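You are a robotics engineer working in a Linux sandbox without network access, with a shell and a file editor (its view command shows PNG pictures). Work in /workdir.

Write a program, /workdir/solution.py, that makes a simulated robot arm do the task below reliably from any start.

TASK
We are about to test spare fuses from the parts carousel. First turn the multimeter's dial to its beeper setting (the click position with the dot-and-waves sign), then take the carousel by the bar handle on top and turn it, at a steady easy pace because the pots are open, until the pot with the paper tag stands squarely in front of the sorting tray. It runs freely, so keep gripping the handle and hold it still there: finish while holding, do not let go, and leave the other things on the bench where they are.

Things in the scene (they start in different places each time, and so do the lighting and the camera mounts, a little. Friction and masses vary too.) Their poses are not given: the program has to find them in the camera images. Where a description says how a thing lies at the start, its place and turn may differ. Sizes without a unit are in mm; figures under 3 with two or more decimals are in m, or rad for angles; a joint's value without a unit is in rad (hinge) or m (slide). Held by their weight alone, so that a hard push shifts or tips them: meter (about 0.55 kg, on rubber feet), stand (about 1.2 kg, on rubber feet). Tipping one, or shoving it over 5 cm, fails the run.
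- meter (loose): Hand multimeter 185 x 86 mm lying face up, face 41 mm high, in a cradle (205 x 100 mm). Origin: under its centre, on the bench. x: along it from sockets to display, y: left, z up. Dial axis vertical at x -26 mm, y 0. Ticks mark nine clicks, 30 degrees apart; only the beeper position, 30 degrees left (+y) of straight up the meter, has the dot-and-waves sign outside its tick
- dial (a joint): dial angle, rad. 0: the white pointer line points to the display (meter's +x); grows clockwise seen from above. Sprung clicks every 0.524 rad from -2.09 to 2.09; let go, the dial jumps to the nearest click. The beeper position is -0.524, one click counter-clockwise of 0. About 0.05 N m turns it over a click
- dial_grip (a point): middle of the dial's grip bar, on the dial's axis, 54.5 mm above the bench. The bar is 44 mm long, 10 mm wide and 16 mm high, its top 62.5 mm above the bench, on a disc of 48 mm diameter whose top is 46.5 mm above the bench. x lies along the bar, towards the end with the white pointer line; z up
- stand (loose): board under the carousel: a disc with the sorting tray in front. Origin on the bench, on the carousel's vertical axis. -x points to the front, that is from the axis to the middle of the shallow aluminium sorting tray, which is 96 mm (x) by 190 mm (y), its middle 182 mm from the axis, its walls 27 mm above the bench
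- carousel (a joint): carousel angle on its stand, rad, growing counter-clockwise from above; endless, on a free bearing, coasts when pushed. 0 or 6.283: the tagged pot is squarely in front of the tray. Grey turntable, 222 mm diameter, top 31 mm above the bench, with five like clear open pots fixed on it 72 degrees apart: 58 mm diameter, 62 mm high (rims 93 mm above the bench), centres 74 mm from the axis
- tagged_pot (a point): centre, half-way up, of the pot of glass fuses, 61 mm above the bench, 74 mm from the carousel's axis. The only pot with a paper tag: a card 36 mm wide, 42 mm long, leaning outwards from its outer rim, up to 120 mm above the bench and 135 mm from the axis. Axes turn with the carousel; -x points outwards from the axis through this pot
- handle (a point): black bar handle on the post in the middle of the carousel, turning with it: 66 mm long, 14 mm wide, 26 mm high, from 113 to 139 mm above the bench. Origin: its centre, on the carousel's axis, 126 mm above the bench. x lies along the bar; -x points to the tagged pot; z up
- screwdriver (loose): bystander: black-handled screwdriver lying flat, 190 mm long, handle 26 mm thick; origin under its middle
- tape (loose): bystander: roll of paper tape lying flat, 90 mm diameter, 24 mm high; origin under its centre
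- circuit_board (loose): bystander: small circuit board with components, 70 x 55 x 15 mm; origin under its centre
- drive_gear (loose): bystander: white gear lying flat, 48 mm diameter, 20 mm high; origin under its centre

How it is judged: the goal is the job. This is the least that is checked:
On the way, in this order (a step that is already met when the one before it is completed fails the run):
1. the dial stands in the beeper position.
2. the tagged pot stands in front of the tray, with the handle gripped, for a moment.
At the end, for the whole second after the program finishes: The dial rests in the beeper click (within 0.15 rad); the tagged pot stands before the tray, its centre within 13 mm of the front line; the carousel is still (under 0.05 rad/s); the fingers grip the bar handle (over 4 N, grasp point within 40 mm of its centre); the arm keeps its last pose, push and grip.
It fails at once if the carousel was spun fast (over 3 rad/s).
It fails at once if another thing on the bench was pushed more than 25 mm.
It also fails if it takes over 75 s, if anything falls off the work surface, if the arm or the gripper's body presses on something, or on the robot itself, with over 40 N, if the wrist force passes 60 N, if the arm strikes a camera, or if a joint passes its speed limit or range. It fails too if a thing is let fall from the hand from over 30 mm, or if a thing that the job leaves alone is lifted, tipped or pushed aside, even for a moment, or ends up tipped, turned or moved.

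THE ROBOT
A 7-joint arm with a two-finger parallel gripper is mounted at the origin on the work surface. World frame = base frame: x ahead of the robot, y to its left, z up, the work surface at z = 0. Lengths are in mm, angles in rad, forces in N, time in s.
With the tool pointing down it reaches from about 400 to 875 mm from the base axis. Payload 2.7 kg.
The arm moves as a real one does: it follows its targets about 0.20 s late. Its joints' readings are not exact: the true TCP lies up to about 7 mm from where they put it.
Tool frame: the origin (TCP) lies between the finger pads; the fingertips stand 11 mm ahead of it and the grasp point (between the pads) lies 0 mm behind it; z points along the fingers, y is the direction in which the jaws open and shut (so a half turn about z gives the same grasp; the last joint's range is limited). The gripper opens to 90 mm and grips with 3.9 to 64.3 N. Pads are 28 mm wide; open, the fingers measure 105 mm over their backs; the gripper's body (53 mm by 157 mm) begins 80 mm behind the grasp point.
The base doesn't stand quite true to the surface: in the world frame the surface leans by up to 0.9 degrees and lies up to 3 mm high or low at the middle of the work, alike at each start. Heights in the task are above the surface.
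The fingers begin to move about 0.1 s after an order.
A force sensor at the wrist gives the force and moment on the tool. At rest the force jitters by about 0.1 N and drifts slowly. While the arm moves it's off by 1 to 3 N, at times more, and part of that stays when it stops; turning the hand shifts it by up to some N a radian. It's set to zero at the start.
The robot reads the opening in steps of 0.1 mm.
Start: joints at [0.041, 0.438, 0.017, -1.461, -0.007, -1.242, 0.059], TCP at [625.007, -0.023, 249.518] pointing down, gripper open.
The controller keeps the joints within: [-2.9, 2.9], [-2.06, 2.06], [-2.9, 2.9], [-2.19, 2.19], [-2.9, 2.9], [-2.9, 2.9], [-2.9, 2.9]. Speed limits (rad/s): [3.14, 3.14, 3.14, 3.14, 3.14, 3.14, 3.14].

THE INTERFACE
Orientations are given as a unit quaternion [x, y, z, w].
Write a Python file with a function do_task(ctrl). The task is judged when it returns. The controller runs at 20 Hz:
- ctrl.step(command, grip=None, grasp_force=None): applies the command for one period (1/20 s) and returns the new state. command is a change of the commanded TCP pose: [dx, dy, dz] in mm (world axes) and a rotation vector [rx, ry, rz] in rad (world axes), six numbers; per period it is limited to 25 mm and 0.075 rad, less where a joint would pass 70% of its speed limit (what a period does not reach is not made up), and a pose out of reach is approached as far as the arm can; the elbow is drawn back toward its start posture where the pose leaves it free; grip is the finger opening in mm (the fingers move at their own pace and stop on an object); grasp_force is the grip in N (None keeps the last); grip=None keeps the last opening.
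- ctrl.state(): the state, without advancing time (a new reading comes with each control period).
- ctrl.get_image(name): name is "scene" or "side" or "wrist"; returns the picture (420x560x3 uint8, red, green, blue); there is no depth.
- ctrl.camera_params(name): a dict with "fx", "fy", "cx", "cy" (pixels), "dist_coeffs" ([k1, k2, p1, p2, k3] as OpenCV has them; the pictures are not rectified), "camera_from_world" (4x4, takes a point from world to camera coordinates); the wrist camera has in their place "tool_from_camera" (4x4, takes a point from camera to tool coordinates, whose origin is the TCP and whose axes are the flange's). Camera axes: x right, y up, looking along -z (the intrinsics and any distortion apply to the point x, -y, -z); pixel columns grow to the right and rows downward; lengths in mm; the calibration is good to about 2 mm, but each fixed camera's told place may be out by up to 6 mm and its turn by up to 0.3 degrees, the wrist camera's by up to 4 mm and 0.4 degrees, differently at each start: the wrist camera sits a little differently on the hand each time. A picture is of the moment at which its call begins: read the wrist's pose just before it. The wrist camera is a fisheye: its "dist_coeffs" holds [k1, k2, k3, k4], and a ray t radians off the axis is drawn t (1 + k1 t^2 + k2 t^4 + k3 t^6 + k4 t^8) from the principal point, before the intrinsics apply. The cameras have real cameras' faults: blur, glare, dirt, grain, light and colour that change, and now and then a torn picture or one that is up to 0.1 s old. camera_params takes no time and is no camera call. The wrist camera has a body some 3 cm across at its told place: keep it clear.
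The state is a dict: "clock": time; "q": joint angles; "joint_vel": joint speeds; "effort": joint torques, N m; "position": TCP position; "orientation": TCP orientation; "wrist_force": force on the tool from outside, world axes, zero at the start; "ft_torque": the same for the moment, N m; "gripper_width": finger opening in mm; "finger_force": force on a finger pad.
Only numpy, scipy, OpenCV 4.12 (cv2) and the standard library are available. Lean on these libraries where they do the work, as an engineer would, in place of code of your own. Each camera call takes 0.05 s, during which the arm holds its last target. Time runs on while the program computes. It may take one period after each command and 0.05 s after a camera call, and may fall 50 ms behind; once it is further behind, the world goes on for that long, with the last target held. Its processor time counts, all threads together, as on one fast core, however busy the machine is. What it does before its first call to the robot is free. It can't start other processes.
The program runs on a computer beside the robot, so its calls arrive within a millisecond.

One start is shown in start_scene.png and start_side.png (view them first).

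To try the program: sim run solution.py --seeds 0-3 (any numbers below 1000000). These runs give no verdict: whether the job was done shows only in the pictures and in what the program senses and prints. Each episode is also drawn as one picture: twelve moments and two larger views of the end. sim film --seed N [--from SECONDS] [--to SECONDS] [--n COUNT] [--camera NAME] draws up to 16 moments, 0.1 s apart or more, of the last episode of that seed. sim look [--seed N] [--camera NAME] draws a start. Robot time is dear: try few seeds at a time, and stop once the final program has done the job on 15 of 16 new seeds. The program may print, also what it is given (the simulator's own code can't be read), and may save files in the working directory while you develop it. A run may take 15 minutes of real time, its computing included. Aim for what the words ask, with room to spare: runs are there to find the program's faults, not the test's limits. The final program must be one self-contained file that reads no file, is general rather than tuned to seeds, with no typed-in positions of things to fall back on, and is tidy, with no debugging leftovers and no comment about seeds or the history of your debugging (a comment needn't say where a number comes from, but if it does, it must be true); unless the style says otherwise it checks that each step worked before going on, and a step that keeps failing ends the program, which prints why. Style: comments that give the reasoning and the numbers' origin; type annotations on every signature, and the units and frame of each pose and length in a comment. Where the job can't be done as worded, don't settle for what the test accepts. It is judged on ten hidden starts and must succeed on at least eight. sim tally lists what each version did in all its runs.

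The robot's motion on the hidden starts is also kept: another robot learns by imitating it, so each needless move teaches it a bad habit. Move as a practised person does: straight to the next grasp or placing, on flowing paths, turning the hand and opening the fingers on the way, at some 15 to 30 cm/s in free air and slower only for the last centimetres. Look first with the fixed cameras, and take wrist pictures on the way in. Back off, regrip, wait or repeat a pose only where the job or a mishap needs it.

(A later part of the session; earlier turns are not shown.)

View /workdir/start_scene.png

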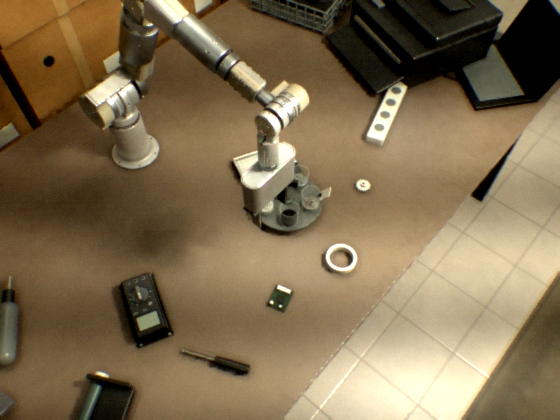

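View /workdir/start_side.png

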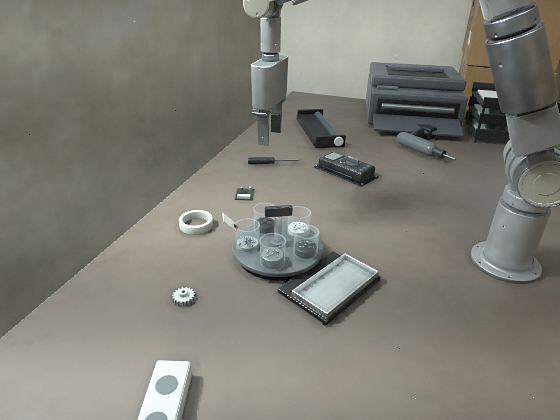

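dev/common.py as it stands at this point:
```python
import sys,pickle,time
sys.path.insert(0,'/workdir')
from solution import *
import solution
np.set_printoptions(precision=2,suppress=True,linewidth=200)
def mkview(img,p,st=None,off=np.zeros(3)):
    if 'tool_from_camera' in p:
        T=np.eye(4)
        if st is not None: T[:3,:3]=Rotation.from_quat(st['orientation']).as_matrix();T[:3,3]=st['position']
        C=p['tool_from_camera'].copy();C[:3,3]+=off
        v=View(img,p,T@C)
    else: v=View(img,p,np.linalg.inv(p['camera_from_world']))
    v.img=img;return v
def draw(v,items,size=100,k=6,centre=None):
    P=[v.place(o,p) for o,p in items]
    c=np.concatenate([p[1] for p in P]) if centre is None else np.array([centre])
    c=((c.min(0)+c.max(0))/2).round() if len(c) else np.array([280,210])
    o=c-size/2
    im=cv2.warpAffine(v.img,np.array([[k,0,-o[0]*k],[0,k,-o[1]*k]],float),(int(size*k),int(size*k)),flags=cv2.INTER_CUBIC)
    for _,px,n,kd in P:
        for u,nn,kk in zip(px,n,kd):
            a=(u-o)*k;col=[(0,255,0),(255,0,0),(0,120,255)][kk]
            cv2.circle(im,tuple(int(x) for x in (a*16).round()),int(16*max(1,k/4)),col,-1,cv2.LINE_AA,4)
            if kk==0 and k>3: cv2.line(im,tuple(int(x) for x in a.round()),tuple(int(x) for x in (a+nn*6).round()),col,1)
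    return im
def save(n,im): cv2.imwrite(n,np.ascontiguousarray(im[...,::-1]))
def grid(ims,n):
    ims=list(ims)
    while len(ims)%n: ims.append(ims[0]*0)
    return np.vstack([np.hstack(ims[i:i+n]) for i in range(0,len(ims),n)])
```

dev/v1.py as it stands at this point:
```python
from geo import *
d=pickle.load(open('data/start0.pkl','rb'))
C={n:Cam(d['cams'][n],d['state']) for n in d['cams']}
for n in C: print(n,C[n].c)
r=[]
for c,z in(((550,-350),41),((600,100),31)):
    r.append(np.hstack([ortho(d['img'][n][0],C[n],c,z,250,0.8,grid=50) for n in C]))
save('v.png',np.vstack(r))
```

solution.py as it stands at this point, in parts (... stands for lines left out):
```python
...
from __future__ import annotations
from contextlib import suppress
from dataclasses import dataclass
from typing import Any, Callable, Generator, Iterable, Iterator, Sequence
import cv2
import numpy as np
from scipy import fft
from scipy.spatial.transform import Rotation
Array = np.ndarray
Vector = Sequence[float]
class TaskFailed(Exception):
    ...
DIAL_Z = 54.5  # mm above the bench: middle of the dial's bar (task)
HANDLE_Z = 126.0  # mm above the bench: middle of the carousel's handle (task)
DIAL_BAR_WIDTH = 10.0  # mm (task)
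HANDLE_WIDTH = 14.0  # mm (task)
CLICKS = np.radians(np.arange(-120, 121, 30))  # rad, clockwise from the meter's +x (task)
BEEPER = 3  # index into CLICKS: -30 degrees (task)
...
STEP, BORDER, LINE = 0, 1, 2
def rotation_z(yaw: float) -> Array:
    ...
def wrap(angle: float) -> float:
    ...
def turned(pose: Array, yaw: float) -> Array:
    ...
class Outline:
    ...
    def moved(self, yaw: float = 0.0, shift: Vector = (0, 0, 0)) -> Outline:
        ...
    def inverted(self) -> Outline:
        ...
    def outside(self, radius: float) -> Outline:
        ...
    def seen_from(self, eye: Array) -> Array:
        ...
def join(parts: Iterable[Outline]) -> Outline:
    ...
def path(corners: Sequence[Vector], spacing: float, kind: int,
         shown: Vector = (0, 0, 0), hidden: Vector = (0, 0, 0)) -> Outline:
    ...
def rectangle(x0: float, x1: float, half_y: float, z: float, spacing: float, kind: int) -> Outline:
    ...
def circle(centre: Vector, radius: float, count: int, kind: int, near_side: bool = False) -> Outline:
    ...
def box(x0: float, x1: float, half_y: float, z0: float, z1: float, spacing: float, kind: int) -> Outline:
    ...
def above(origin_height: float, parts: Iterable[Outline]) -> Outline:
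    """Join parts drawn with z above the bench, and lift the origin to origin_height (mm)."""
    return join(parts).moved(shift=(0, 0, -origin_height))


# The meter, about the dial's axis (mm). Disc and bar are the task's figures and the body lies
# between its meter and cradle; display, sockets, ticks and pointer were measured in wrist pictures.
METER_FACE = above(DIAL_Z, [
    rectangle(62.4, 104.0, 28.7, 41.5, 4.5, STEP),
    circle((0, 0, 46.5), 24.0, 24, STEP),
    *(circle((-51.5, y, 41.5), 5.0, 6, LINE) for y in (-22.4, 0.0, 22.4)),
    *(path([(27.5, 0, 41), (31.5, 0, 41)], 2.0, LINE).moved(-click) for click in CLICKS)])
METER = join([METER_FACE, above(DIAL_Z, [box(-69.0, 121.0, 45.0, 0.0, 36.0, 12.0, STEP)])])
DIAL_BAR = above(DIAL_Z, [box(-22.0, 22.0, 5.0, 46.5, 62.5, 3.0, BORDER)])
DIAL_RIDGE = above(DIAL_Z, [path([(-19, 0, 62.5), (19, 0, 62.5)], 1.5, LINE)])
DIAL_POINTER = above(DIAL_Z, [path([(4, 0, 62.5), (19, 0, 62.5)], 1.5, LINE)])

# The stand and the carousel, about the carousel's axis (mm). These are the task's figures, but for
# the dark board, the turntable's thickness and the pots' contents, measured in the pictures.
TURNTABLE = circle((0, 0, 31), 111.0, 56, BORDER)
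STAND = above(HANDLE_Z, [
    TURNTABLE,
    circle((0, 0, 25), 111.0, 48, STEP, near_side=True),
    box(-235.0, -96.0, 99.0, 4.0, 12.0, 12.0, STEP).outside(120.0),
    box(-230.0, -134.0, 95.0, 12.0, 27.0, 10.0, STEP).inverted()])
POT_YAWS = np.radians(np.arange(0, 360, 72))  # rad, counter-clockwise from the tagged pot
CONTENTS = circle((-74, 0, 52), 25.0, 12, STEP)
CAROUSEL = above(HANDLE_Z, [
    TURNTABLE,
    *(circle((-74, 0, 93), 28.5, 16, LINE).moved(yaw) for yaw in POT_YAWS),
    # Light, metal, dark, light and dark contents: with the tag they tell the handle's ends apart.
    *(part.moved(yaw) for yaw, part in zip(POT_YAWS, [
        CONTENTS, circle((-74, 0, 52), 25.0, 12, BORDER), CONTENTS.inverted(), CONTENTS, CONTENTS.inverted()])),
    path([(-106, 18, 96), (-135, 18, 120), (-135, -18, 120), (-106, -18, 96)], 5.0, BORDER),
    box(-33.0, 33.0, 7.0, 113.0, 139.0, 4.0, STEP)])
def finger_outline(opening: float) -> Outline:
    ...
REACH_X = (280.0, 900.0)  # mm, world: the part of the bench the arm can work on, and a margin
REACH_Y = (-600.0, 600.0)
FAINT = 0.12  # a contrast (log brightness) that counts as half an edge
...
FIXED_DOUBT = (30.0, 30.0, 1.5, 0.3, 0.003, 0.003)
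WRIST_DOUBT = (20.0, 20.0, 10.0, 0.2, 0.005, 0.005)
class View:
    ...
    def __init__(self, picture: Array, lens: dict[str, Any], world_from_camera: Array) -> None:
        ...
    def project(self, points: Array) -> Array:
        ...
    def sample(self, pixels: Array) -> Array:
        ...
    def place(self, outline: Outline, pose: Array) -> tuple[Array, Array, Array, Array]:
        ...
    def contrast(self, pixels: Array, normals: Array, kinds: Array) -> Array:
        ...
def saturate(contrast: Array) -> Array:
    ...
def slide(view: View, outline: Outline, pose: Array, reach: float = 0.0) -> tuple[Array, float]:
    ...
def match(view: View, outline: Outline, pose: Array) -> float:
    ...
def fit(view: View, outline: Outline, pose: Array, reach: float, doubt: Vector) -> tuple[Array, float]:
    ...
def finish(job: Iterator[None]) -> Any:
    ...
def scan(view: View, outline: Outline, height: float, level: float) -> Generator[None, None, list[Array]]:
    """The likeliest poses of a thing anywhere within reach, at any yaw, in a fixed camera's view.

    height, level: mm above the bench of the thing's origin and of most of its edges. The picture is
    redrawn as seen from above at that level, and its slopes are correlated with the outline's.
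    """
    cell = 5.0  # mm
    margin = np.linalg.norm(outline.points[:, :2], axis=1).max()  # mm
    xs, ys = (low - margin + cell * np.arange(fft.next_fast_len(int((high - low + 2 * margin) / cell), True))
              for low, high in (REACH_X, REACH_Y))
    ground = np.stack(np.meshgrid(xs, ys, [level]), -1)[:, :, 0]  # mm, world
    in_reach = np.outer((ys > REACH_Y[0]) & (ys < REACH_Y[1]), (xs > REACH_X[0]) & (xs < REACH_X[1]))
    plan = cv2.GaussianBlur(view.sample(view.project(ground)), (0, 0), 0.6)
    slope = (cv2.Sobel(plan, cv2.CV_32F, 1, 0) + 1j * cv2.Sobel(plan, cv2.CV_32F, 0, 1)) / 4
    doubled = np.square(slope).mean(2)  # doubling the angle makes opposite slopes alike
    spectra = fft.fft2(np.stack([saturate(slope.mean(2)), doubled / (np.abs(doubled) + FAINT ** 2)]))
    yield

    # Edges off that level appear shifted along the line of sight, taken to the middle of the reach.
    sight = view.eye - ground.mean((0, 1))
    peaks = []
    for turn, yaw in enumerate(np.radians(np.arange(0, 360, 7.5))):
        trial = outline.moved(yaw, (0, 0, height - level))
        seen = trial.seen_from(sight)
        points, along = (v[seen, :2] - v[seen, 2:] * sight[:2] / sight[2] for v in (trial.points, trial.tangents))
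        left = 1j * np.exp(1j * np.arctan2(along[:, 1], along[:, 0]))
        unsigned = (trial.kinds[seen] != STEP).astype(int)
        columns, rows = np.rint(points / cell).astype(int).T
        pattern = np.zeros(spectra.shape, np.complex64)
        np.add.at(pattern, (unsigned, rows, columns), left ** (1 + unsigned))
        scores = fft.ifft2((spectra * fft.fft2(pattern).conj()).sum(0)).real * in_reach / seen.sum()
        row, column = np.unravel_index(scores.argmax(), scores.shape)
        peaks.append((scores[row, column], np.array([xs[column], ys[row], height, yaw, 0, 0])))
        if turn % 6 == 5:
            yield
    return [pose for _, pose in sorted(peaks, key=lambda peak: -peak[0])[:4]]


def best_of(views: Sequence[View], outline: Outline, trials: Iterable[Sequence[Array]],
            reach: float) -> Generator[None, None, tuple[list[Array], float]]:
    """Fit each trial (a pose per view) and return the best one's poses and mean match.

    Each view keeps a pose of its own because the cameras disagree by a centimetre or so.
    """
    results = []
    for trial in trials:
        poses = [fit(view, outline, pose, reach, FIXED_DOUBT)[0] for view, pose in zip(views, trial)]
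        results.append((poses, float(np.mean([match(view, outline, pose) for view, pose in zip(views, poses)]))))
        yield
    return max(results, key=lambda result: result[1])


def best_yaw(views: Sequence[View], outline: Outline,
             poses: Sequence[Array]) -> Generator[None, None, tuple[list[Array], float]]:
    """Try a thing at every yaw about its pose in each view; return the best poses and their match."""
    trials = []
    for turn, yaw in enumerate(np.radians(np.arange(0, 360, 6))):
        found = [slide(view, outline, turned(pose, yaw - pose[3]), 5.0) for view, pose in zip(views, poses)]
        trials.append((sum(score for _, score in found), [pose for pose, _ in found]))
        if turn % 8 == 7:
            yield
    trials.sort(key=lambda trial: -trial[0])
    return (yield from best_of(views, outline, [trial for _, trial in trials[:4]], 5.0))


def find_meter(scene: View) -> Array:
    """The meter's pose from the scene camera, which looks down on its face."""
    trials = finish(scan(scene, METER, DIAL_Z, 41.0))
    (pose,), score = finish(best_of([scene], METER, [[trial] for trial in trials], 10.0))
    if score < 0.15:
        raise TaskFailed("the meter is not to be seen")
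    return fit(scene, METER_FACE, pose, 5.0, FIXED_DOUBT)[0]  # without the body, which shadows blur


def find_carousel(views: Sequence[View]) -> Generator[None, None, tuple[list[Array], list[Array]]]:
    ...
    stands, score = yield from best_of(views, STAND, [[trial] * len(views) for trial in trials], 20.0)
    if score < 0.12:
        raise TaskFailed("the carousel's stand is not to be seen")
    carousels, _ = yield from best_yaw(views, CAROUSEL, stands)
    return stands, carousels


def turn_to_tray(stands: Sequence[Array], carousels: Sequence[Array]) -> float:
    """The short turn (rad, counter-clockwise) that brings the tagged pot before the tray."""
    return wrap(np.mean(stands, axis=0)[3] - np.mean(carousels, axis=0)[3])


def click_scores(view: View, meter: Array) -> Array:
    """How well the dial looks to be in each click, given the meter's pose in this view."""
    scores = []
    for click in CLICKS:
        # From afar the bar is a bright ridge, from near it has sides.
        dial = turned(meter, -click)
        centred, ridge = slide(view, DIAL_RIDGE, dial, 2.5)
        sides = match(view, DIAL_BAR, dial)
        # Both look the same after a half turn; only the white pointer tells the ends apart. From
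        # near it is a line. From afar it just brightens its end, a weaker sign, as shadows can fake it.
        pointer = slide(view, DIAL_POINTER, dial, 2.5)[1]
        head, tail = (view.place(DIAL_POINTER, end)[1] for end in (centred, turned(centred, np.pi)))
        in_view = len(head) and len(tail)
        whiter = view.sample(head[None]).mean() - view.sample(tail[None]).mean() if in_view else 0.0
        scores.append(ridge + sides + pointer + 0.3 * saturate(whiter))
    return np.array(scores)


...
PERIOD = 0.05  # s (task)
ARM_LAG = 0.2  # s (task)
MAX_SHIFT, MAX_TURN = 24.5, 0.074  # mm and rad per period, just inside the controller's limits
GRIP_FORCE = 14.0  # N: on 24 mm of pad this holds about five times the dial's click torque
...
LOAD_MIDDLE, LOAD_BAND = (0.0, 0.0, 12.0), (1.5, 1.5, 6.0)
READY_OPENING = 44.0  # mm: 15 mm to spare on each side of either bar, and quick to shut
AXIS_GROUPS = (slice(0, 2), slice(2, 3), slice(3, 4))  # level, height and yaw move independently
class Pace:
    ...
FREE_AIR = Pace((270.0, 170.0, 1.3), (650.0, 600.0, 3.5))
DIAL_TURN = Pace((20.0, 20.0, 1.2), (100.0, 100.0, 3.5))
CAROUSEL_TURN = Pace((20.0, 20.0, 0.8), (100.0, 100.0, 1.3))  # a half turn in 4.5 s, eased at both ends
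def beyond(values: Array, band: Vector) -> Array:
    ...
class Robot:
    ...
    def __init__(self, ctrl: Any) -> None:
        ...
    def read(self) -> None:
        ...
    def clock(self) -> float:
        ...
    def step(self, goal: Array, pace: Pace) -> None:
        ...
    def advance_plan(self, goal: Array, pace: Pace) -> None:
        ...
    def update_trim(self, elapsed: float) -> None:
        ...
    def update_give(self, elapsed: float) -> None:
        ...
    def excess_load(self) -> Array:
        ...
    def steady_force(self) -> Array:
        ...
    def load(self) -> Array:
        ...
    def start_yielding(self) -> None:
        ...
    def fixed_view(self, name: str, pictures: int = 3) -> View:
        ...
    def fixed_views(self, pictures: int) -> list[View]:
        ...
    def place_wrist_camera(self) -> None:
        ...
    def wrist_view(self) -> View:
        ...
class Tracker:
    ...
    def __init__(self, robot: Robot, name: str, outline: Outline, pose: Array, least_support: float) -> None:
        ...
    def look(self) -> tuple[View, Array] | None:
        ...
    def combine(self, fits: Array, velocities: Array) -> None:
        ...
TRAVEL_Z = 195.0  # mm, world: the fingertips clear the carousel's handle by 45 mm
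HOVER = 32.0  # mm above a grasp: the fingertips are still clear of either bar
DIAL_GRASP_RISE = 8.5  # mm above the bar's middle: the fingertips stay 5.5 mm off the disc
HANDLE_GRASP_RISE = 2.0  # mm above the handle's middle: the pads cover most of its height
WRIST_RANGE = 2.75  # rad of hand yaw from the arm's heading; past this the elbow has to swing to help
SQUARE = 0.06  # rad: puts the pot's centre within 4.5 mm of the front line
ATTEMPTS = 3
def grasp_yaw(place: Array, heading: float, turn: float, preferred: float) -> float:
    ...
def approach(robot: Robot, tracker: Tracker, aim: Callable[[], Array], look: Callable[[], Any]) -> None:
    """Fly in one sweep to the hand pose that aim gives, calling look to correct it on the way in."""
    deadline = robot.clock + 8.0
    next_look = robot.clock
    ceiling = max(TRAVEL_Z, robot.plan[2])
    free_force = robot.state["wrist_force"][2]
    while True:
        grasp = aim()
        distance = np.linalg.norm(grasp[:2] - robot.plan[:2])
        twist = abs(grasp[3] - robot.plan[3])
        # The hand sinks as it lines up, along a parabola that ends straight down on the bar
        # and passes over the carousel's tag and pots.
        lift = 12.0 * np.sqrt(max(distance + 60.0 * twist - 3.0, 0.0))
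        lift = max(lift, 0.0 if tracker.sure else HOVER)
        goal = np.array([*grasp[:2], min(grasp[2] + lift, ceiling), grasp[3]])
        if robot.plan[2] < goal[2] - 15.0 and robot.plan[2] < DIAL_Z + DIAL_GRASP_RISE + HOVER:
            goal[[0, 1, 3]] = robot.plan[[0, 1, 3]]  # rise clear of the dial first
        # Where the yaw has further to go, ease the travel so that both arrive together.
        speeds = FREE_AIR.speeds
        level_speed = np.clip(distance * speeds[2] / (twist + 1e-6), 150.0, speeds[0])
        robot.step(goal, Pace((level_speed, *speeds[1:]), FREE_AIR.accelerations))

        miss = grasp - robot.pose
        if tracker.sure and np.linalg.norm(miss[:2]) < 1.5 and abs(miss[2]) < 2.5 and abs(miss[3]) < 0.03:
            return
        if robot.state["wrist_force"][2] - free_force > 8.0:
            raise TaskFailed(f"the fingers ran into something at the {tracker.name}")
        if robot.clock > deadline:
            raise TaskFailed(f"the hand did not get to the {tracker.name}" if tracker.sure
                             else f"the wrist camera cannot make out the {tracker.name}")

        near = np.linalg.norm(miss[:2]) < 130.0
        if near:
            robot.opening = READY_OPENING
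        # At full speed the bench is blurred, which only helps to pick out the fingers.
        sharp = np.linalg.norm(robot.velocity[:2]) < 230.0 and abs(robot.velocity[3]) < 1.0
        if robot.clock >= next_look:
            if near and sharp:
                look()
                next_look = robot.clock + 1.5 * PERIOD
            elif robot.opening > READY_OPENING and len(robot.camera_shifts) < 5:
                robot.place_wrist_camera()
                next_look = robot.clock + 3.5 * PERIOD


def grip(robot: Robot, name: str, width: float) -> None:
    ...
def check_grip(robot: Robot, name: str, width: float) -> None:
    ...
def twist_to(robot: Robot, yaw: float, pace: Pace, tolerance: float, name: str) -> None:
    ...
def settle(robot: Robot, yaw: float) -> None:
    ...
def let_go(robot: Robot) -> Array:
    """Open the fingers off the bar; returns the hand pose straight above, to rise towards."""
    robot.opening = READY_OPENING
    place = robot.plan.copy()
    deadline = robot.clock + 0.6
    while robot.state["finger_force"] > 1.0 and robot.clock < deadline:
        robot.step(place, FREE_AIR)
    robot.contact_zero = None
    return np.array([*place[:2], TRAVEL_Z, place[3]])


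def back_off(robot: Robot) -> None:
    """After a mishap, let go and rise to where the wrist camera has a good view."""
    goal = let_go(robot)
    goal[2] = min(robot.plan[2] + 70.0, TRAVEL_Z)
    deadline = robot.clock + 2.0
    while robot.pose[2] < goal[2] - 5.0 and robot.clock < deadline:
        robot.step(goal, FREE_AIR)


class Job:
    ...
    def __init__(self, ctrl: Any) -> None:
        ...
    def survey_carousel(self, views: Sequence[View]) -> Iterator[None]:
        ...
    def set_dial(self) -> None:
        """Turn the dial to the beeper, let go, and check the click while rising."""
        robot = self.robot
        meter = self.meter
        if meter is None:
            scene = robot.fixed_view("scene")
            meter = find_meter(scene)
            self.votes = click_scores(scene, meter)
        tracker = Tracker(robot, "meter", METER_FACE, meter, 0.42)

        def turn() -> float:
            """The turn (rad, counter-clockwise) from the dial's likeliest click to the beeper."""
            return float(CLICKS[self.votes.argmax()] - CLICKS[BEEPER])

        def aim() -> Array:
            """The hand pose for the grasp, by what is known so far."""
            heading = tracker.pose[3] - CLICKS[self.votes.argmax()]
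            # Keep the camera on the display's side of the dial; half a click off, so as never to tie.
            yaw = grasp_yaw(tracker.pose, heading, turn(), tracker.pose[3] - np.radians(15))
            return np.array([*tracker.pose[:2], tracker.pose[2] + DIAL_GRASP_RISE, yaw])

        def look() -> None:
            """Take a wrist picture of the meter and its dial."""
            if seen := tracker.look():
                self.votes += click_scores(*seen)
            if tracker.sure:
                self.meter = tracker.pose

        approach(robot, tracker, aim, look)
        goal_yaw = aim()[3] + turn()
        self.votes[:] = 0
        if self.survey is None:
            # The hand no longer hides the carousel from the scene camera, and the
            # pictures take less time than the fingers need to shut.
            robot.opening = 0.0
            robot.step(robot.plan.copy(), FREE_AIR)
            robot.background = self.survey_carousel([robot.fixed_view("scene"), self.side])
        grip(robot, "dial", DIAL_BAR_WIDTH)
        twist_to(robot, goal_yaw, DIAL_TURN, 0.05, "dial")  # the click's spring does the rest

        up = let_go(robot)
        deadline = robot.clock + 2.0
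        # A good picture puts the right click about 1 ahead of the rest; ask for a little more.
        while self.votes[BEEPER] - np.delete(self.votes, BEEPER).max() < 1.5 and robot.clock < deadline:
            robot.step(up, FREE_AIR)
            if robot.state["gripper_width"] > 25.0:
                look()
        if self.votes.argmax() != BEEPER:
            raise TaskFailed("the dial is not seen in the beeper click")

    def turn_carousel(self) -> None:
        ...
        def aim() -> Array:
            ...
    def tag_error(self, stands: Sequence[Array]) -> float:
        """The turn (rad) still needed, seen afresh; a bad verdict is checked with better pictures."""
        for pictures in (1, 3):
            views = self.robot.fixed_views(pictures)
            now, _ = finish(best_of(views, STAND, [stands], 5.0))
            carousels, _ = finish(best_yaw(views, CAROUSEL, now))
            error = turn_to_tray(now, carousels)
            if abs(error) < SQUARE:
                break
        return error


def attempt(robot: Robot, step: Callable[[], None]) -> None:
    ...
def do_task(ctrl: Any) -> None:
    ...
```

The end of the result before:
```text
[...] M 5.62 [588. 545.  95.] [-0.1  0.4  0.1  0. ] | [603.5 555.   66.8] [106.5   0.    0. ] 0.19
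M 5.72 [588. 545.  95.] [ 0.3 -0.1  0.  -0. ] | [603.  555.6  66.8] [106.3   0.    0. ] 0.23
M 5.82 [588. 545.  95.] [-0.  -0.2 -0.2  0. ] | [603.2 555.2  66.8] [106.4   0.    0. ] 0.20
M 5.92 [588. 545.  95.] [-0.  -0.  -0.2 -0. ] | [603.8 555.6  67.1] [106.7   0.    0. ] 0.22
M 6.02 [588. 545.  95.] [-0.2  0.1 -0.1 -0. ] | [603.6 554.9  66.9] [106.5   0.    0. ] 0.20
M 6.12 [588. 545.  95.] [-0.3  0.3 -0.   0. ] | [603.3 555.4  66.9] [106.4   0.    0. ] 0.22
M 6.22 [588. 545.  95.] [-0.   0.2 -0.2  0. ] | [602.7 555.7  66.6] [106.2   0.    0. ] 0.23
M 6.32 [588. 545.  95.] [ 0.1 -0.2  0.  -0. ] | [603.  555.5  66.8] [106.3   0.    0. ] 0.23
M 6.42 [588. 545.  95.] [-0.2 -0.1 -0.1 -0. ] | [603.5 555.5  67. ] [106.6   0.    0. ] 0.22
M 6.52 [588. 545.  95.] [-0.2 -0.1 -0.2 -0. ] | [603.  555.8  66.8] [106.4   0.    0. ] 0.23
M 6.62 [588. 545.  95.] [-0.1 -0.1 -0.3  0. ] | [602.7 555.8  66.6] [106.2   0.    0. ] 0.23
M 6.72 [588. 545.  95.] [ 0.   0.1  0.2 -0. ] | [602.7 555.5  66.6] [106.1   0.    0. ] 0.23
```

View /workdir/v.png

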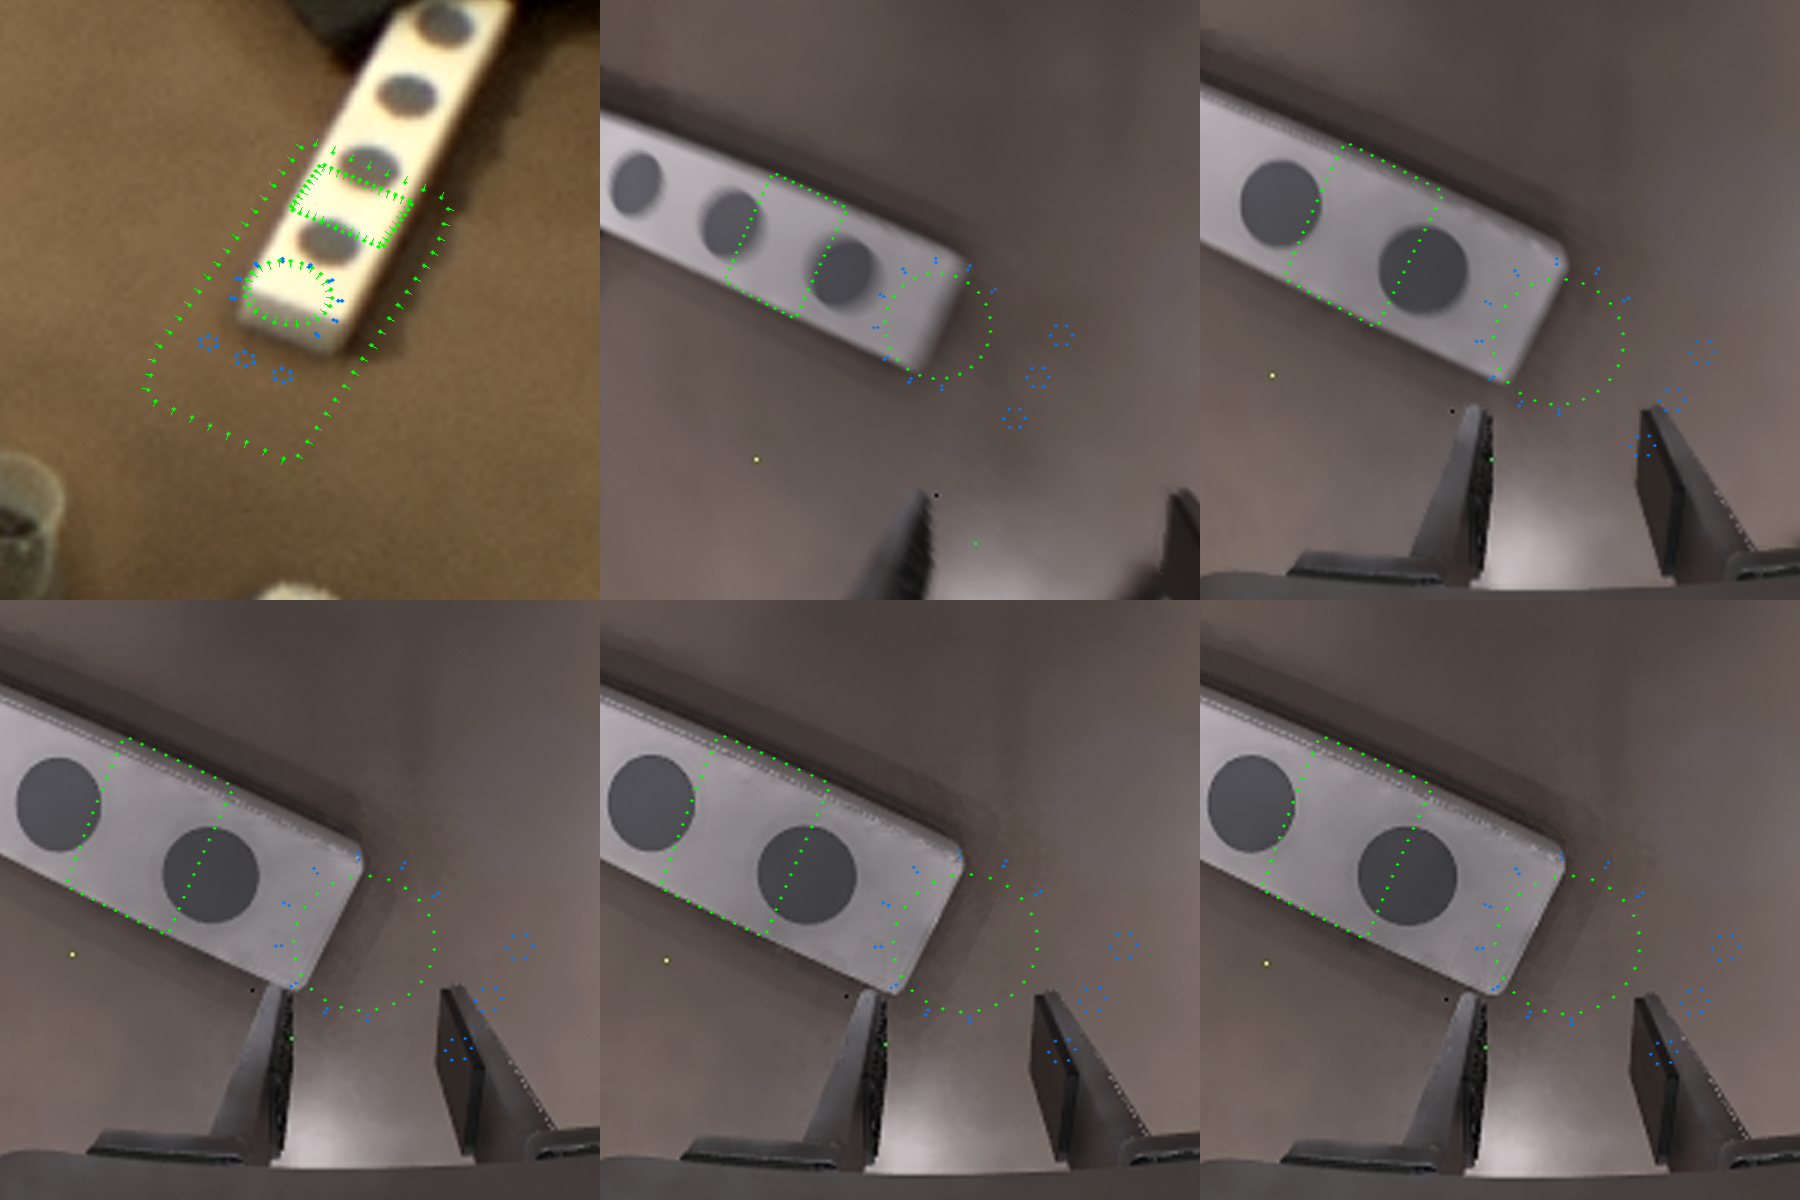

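```bash
cd /workdir; python3 - <<'E'
s=open('solution.py').read()
def rep(a,b):
    global s
    assert s.count(a)==1,a
    s=s.replace(a,b)
def between(a,b,new):
    global s
    i=s.index(a);j=s.index(b,i);s=s[:i]+new+s[j:]
between('''    """Fit each trial (a pose per view)''','def best_yaw(','''    """Fit each trial (a pose per view) and return the best one's poses and score.

    Each view keeps a pose of its own because the cameras disagree by a centimetre or two. The score
    is the mean of match and support, so that a whole thing under glare beats part of a stark one.
    """
    results = []
    for trial in trials:
        poses, supports = zip(*(fit(view, outline, pose, reach, FIXED_DOUBT) for view, pose in zip(views, trial)))
        matches = [match(view, outline, pose) for view, pose in zip(views, poses)]
        results.append((list(poses), float(np.mean([supports, matches]))))
        yield
    return max(results, key=lambda result: result[1])


''')
rep("return the best poses and their match.","return the best poses and their score.")
between('def find_meter(','def turn_to_tray(','''def locate(views: Sequence[View], name: str, outline: Outline, height: float,
           level: float) -> Generator[None, None, list[Array]]:
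    """A thing's pose in each fixed camera's view. Any camera may propose it; all of them judge.

    height, level: mm, as for scan.
    """
    trials = []
    for view in views:
        trials += yield from scan(view, outline, height, level)
    poses, score = yield from best_of(views, outline, [[trial] * len(views) for trial in trials], 22.5)
    if score < 0.3:
        raise TaskFailed(f"the {name} is not to be seen")
    return poses


def find_meter(scene: View, side: View) -> Array:
    """The meter's pose as the scene camera, which looks down on its face, sees it."""
    pose, _ = finish(locate([scene, side], "meter", METER, DIAL_Z, 41.0))
    return fit(scene, METER_FACE, pose, 5.0, FIXED_DOUBT)[0]  # without the body, which shadows blur


def find_carousel(views: Sequence[View]) -> Generator[None, None, tuple[list[Array], list[Array]]]:
    """The stand's and the carousel's pose in each fixed camera's view."""
    stands = yield from locate(views, "carousel's stand", STAND, HANDLE_Z, 25.0)
    carousels, _ = yield from best_yaw(views, CAROUSEL, stands)
    return stands, carousels


''')
rep("meter = find_meter(scene)","meter = find_meter(scene, self.side)")
rep('''    goal = let_go(robot)
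    goal[2] = min(robot.plan[2] + 70.0, TRAVEL_Z)
''','''    goal = let_go(robot)
''')
rep("let go and rise to where the wrist camera has a good view.","let go and rise clear of everything.")
rep('''        if near:
            robot.opening = READY_OPENING
''','''        if near:
            robot.opening = READY_OPENING
            deadline = min(deadline, robot.clock + 5.0)  # the rest takes about 1.5 s, or 3 with a long twist
''')
open('solution.py','w').write(s)
E
cat > dev/t6.py <<'E'
from common import *
import glob,re
cv2.setNumThreads(1)
def allof(views,o,h,l):
    tr=sum([finish(scan(v,o,h,l)) for v in views],[]);R=[finish(best_of(views,o,[[t]*len(views)],22.5)) for t in tr]
    b=max(R,key=lambda r:r[1]);same=[np.linalg.norm(r[0][0][:2]-b[0][0][:2])<35 and abs(wrap(r[0][0][3]-b[0][0][3]))<.3 for r in R]
    return b,max([r[1] for r,s in zip(R,same) if not s]+[0]),''.join('x' if s else '.' for s in same)
for f in sorted(glob.glob('data/s[0-9]*.pkl')):
    d=pickle.load(open(f,'rb'));S=d['shots']
    def med(n,k):
        im=[s[2] for s in S if s[0]==n][3*k:3*k+3];return mkview(np.sort(im,axis=0)[1],d['cams'][n])
    side=med('side',0);t=time.time();b,n,s=allof([med('scene',0),side],METER,DIAL_Z,41);t=time.time()-t
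    out=f'{f:16}M {b[0][0][:2].round()} {(b[0][1]-b[0][0])[:2].round()} {b[1]:.2f} next {n:.2f} {s} t={t:.2f}'
    if '119' not in f:
        V=[med('scene',1),side];b,n,s=allof(V,STAND,HANDLE_Z,25);out+=f' | S {(b[0][1]-b[0][0])[:2].round()} {b[1]:.2f} next {n:.2f} {s}'
        c,sc=finish(best_yaw(V,CAROUSEL,b[0]));alt=[finish(best_of(V,CAROUSEL,[[turned(p,a) for p in c]],5))[1] for a in np.radians([72,144,180,216,288])]
        out+=f' | C {sc:.2f} alt {max(alt):.2f}'
    print(out)
E
python3 dev/t6.py
```

```text
data/s1.pkl     M [ 406. -286.] [-4.  1.] 0.52 next 0.29 xx.xxxxx t=0.42 | S [-1.  5.] 0.63 next 0.30 x...xx.. | C 0.45 alt 0.33
data/s103.pkl   M [ 362. -388.] [-2.  9.] 0.48 next 0.28 xxxxxxx. t=0.43 | S [-4. 17.] 0.59 next 0.37 x...xx.x | C 0.42 alt 0.36
data/s116.pkl   M [ 488. -165.] [-1. -1.] 0.42 next 0.22 xxx.xxx. t=0.41 | S [3. 2.] 0.61 next 0.33 x...xxx. | C 0.33 alt 0.31
data/s117.pkl   M [ 419. -188.] [3. 7.] 0.55 next 0.24 xxx.x.x. t=0.39 | S [7. 5.] 0.60 next 0.32 x.x.xx.. | C 0.41 alt 0.38
data/s119.pkl   M [ 338. -353.] [-0. 27.] 0.37 next 0.22 ...x.... t=0.41
data/s124.pkl   M [ 393. -211.] [-5.  1.] 0.44 next 0.22 xx.x.... t=0.39 | S [-8. -3.] 0.56 next 0.34 x..xxxxx | C 0.44 alt 0.38
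data/s136.pkl   M [ 403. -294.] [-6. 17.] 0.47 next 0.26 xx..xxxx t=0.43 | S [-4. 15.] 0.62 next 0.34 x...xx.. | C 0.47 alt 0.37
data/s2.pkl     M [ 384. -315.] [10.  2.] 0.47 next 0.28 xxx.xxxx t=0.44 | S [9. 6.] 0.58 next 0.31 xx..xx.. | C 0.48 alt 0.37
data/s3.pkl     M [ 536. -365.] [  3. -13.] 0.55 next 0.25 xxx.xxxx t=0.43 | S [-2.  9.] 0.59 next 0.35 x.x.xx.. | C 0.53 alt 0.41
data/s4.pkl     M [ 380. -220.] [8. 6.] 0.48 next 0.29 xx..xx.. t=0.40 | S [11.  6.] 0.60 next 0.32 xxx.xx.. | C 0.50 alt 0.46
```

```bash
cd /workdir; python3 - <<'E'
s=open('solution.py').read()
def rep(a,b):
    global s
    assert s.count(a)==1,a
    s=s.replace(a,b)
def between(a,b,new):
    global s
    i=s.index(a);j=s.index(b,i);s=s[:i]+new+s[j:]
between('def best_yaw(','def locate(','''def tone(view: View, outline: Outline, pose: Array) -> float:
    """Mean log brightness at the outline's samples; 0 if none is in view."""
    pixels = view.place(outline, pose)[1]
    return float(view.sample(pixels[None]).mean()) if len(pixels) else 0.0


def carousel_on(views: Sequence[View], stands: Sequence[Array]) -> Generator[None, None, list[Array]]:
    """The carousel's pose in each view, found by trying every yaw about the stand's axis."""
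    trials = []
    for turn, yaw in enumerate(np.radians(np.arange(0, 360, 6))):
        poses, score = [], 0.0
        for view, stand in zip(views, stands):
            pose, edges = slide(view, CAROUSEL, turned(stand, yaw - stand[3]), 5.0)
            # The rims match at five yaws and the handle at two, and the tag is small. The pattern of
            # the pots' contents is large and matches at just one.
            light, dark = ([tone(view, POT_MIDDLE, turned(pose, POT_YAWS[pot])) for pot in pots]
                           for pots in (LIGHT_POTS, DARK_POTS))
            score += edges + 0.1 * saturate(min(light) - max(dark))
            poses.append(pose)
        trials.append((score, poses))
        if turn % 6 == 5:
            yield
    trials.sort(key=lambda trial: -trial[0])
    poses, _ = yield from best_of(views, CAROUSEL, [poses for _, poses in trials[:2]], 7.5)
    return poses


''')
rep('''    carousels, _ = yield from best_yaw(views, CAROUSEL, stands)
    return stands, carousels''','''    return stands, (yield from carousel_on(views, stands))''')
rep('''            carousels, _ = finish(best_yaw(views, CAROUSEL, now))
            error = turn_to_tray(now, carousels)''','''            error = turn_to_tray(now, finish(carousel_on(views, now)))''')
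between('CONTENTS = circle','    path([(-106','''LIGHT_POTS, METAL_POT, DARK_POTS = (0, 3), 1, (2, 4)  # by their contents; indices into POT_YAWS
POT_MIDDLE = above(HANDLE_Z, [circle((-74, 0, 50), 12.0, 10, BORDER)])  # for the contents' brightness
CAROUSEL = above(HANDLE_Z, [
    TURNTABLE,
    *(circle((-74, 0, 93), 28.5, 16, LINE).moved(yaw) for yaw in POT_YAWS),
    *(circle((-74, 0, 52), 25.0, 12, STEP).moved(POT_YAWS[pot]) for pot in LIGHT_POTS),
    *(circle((-74, 0, 52), 25.0, 12, STEP).moved(POT_YAWS[pot]).inverted() for pot in DARK_POTS),
    circle((-74, 0, 52), 25.0, 12, BORDER).moved(POT_YAWS[METAL_POT]),
''')
rep("path([(-106, 18, 96), (-135, 18, 120), (-135, -18, 120), (-106, -18, 96)], 5.0, BORDER),","path([(-106, 18, 96), (-134, 18, 118), (-134, -18, 118), (-106, -18, 96)], 5.0, BORDER),  # the tag")
rep("box(-33.0, 33.0, 7.0, 113.0, 139.0, 4.0, STEP)])","box(-33.0, 33.0, 7.0, 113.0, 139.0, 4.0, STEP)])  # the handle")
rep("# the dark board, the turntable's thickness and the pots' contents, measured in the pictures.","# the dark board, the turntable's thickness, the pots' contents and the tag, read from the pictures.")
between("        head, tail = (view.place","    return np.array(scores)",'''        whiter = tone(view, DIAL_POINTER, centred) - tone(view, DIAL_POINTER, turned(centred, np.pi))
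        scores.append(ridge + sides + pointer + 0.3 * saturate(whiter))
''')
rep("    slope = (cv2.Sobel(plan, cv2.CV_32F, 1, 0) + 1j * cv2.Sobel(plan, cv2.CV_32F, 0, 1)) / 4\n","    # Sobel's sum is four times the contrast; leaving it so lets edges washed out by glare count in full.\n    slope = cv2.Sobel(plan, cv2.CV_32F, 1, 0) + 1j * cv2.Sobel(plan, cv2.CV_32F, 0, 1)\n")
open('solution.py','w').write(s)
t=open('dev/t6.py').read()
i=t.index("        c,sc=");j=t.index("    print(out)")
t=t[:i]+'''        out+=' | '+margin(V,b[0])
'''+t[j:]
t=t.replace("for f in sorted","""def margin(V,st):
    ys=np.radians(np.arange(0,360,6));S=[]
    for y in ys:
        r=[]
        for v,p in zip(V,st):
            q,e=slide(v,CAROUSEL,turned(p,y-p[3]),5.)
            l,k=([tone(v,POT_MIDDLE,turned(q,POT_YAWS[i])) for i in ps] for ps in(LIGHT_POTS,DARK_POTS));r.append(e+.1*saturate(min(l)-max(k)))
        S.append(r)
    S=np.array(S);T=S.mean(1);b=T.argmax();far=np.abs((ys-ys[b]+np.pi)%(2*np.pi)-np.pi)>.4
    c=finish(carousel_on(V,st))
    return f'C {np.degrees([wrap(p[3]) for p in c]).round(1)} margin {T[b]-T[far].max():.2f} each {S[b]-S[far].max(0)}'
for f in sorted""")
t+='''
d=pickle.load(open('data/start0.pkl','rb'))
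for sd in range(100,140):
    V={n:mkview(cv2.imread(f'looks/{n}_{sd}.png')[...,::-1].copy(),d['cams'][n]) for n in('scene','side')}
    b,n,s=allof([V['scene']],METER,DIAL_Z,41);b2,n2,s2=allof([V['side']],STAND,HANDLE_Z,25)
    print(sd,b[0][0][:2].round(),'%.2f %.2f'%(b[1],n),s,'|','%.2f %.2f'%(b2[1],n2),s2,round(np.degrees(wrap(b2[0][0][3]))),margin([V['side']],b2[0]))
'''
open('dev/t6.py','w').write(t)
E
python3 dev/t6.py
```

```text
data/s1.pkl     M [ 406. -286.] [-4.  1.] 0.52 next 0.29 xx.xxxxx t=0.43 | S [-1.  5.] 0.63 next 0.30 x...x.x. | C [-93.2 -93.4] margin 0.15 each [0.04 0.21]
data/s103.pkl   M [ 362. -388.] [-2.  9.] 0.48 next 0.20 xxxxxx.. t=0.45 | S [-4. 17.] 0.59 next 0.37 x...xxx. | C [176.1 175.7] margin 0.16 each [0.13 0.17]
data/s116.pkl   M [ 488. -165.] [-1. -1.] 0.42 next 0.22 xxx.xxx. t=0.40 | S [3. 2.] 0.61 next 0.33 x...xxx. | C [170.4 168.4] margin 0.13 each [0.08 0.18]
data/s117.pkl   M [ 419. -188.] [3. 7.] 0.55 next 0.24 xx..x.xx t=0.40 | S [7. 5.] 0.60 next 0.32 xx..xx.. | C [176.9 176. ] margin 0.19 each [0.19 0.18]
data/s119.pkl   M [ 338. -353.] [-0. 27.] 0.37 next 0.24 x....... t=0.38
data/s124.pkl   M [ 393. -211.] [-5.  1.] 0.44 next 0.21 x.xx.... t=0.38 | S [-8. -3.] 0.56 next 0.33 x...xxxx | C [69.3 70.7] margin 0.23 each [0.2  0.17]
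data/s136.pkl   M [ 403. -294.] [-6. 17.] 0.47 next 0.28 xx..xxxx t=0.41 | S [-4. 15.] 0.62 next 0.34 x...xx.x | C [-119.1 -119. ] margin 0.28 each [0.23 0.2 ]
data/s2.pkl     M [ 384. -315.] [10.  2.] 0.47 next 0.26 xxx.xx.x t=0.44 | S [9. 6.] 0.58 next 0.31 xx..xx.. | C [-121.8 -121.3] margin 0.28 each [0.27 0.24]
data/s3.pkl     M [ 536. -365.] [  3. -13.] 0.55 next 0.00 xxxxxxxx t=0.40 | S [-2.  9.] 0.59 next 0.35 xx..xx.x | C [94.8 94.4] margin 0.28 each [0.3 0.2]
data/s4.pkl     M [ 380. -220.] [8. 6.] 0.48 next 0.29 xx..xx.. t=0.41 | S [11.  6.] 0.60 next 0.32 xx.xxx.. | C [-170.1 -170.4] margin 0.12 each [0.08 0.15]
100 [ 440. -125.] 0.37 0.25 xx.. | 0.42 0.23 xxx. -6 C [90.1] margin 0.05 each [0.05]
101 [ 446. -153.] 0.58 0.34 x.xx | 0.50 0.26 xx.. 12 C [-46.] margin 0.15 each [0.15]
102 [ 497. -277.] 0.64 0.34 xxx. | 0.36 0.31 xx.. 23 C [-137.4] margin 0.04 each [0.04]
103 [ 362. -392.] 0.47 0.29 xx.x | 0.51 0.28 xxx. 13 C [177.9] margin 0.17 each [0.17]
104 [ 353. -174.] 0.57 0.26 xx.. | 0.49 0.28 xxx. -7 C [126.1] margin 0.16 each [0.16]
105 [ 484. -302.] 0.59 0.27 xx.x | 0.47 0.23 xxx. -14 C [-134.3] margin 0.10 each [0.1]
106 [ 528. -215.] 0.56 0.27 xxx. | 0.54 0.25 x..x -17 C [-146.] margin 0.09 each [0.09]
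107 [ 430. -250.] 0.41 0.31 xx.. | 0.60 0.29 xx.x -17 C [-115.4] margin 0.09 each [0.09]
108 [ 337. -272.] 0.65 0.26 xx.x | 0.56 0.30 xxx. 10 C [66.4] margin 0.25 each [0.25]
109 [ 323. -306.] 0.61 0.21 xx.x | 0.41 0.30 x.x. 33 C [-84.4] margin 0.06 each [0.06]
110 [ 520. -250.] 0.63 0.32 xxx. | 0.49 0.24 xxx. -11 C [73.] margin 0.15 each [0.15]
111 [ 513. -278.] 0.42 0.25 xxx. | 0.54 0.25 xxx. -9 C [-150.2] margin 0.10 each [0.1]
112 [ 435. -192.] 0.52 0.24 xx.x | 0.52 0.32 xxx. 15 C [-105.4] margin 0.19 each [0.19]
113 [ 398. -177.] 0.47 0.33 xx.x | 0.58 0.33 xx.. -27 C [-153.8] margin 0.10 each [0.1]
114 [ 464. -313.] 0.57 0.00 xxxx | 0.52 0.35 xxx. 18 C [84.2] margin 0.23 each [0.23]
115 [ 406. -223.] 0.59 0.32 xxx. | 0.42 0.24 xxx. 31 C [-75.7] margin 0.12 each [0.12]
116 [ 481. -160.] 0.43 0.23 xxx. | 0.58 0.28 xx.. -9 C [169.3] margin 0.14 each [0.14]
117 [ 418. -193.] 0.65 0.29 xx.. | 0.42 0.18 xxx. -17 C [178.1] margin 0.06 each [0.06]
118 [ 541. -215.] 0.45 0.33 xxx. | 0.53 0.25 xxx. -1 C [-86.2] margin 0.24 each [0.24]
119 [ 310. -331.] 0.31 0.25 x... | 0.45 0.26 xx.x 28 C [83.5] margin 0.06 each [0.06]
120 [ 340. -224.] 0.56 0.25 xx.x | 0.49 0.29 xxx. 15 C [-69.6] margin 0.25 each [0.25]
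121 [ 552. -125.] 0.61 0.37 xx.x | 0.43 0.00 xxxx 23 C [-56.8] margin 0.09 each [0.09]
122 [ 348. -347.] 0.58 0.23 xxx. | 0.46 0.24 xx.. -17 C [-135.7] margin 0.04 each [0.04]
123 [ 589. -278.] 0.53 0.30 xxx. | 0.46 0.00 xxxx 20 C [-58.8] margin 0.22 each [0.22]
124 [ 385. -199.] 0.51 0.27 xx.x | 0.44 0.29 xxx. 15 C [71.7] margin 0.15 each [0.15]
125 [ 578. -204.] 0.53 0.33 xx.. | 0.47 0.25 xx.x -8 C [74.4] margin 0.25 each [0.25]
126 [ 394. -283.] 0.56 0.26 xx.. | 0.56 0.26 xxx. 2 C [86.] margin 0.22 each [0.22]
127 [ 530. -349.] 0.61 0.31 xx.. | 0.50 0.29 xxx. -5 C [-152.2] margin 0.11 each [0.11]
128 [ 377. -279.] 0.43 0.28 x.x. | 0.48 0.27 xx.. 15 C [113.5] margin 0.20 each [0.2]
129 [ 544. -317.] 0.49 0.25 xx.x | 0.49 0.28 xx.. -12 C [-159.] margin 0.19 each [0.19]
130 [ 471. -305.] 0.50 0.00 xxxx | 0.42 0.22 xx.. -19 C [157.8] margin 0.04 each [0.04]
131 [ 591. -291.] 0.54 0.38 xx.. | 0.57 0.32 xx.. 2 C [-72.5] margin 0.19 each [0.19]
132 [ 427. -186.] 0.62 0.27 xxx. | 0.49 0.26 x.xx 32 C [155.8] margin 0.19 each [0.19]
133 [ 374. -261.] 0.53 0.28 xxx. | 0.38 0.29 xx.. 26 C [-88.9] margin 0.28 each [0.28]
134 [ 487. -355.] 0.51 0.28 xx.x | 0.42 0.22 xx.x -6 C [53.5] margin 0.01 each [0.01]
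135 [ 369. -243.] 0.47 0.34 xx.x | 0.52 0.22 xx.. -24 C [28.6] margin 0.15 each [0.15]
136 [ 394. -291.] 0.39 0.23 xx.x | 0.48 0.30 xx.. -18 C [-117.9] margin 0.15 each [0.15]
137 [ 498. -303.] 0.66 0.29 xx.x | 0.57 0.38 xxx. -23 C [153.8] margin 0.16 each [0.16]
138 [ 404. -232.] 0.57 0.31 xxx. | 0.45 0.23 xx.. -20 C [-162.9] margin 0.08 each [0.08]
139 [ 548. -165.] 0.63 0.37 xx.x | 0.52 0.32 xx.. -10 C [-141.6] margin 0.13 each [0.13]
```

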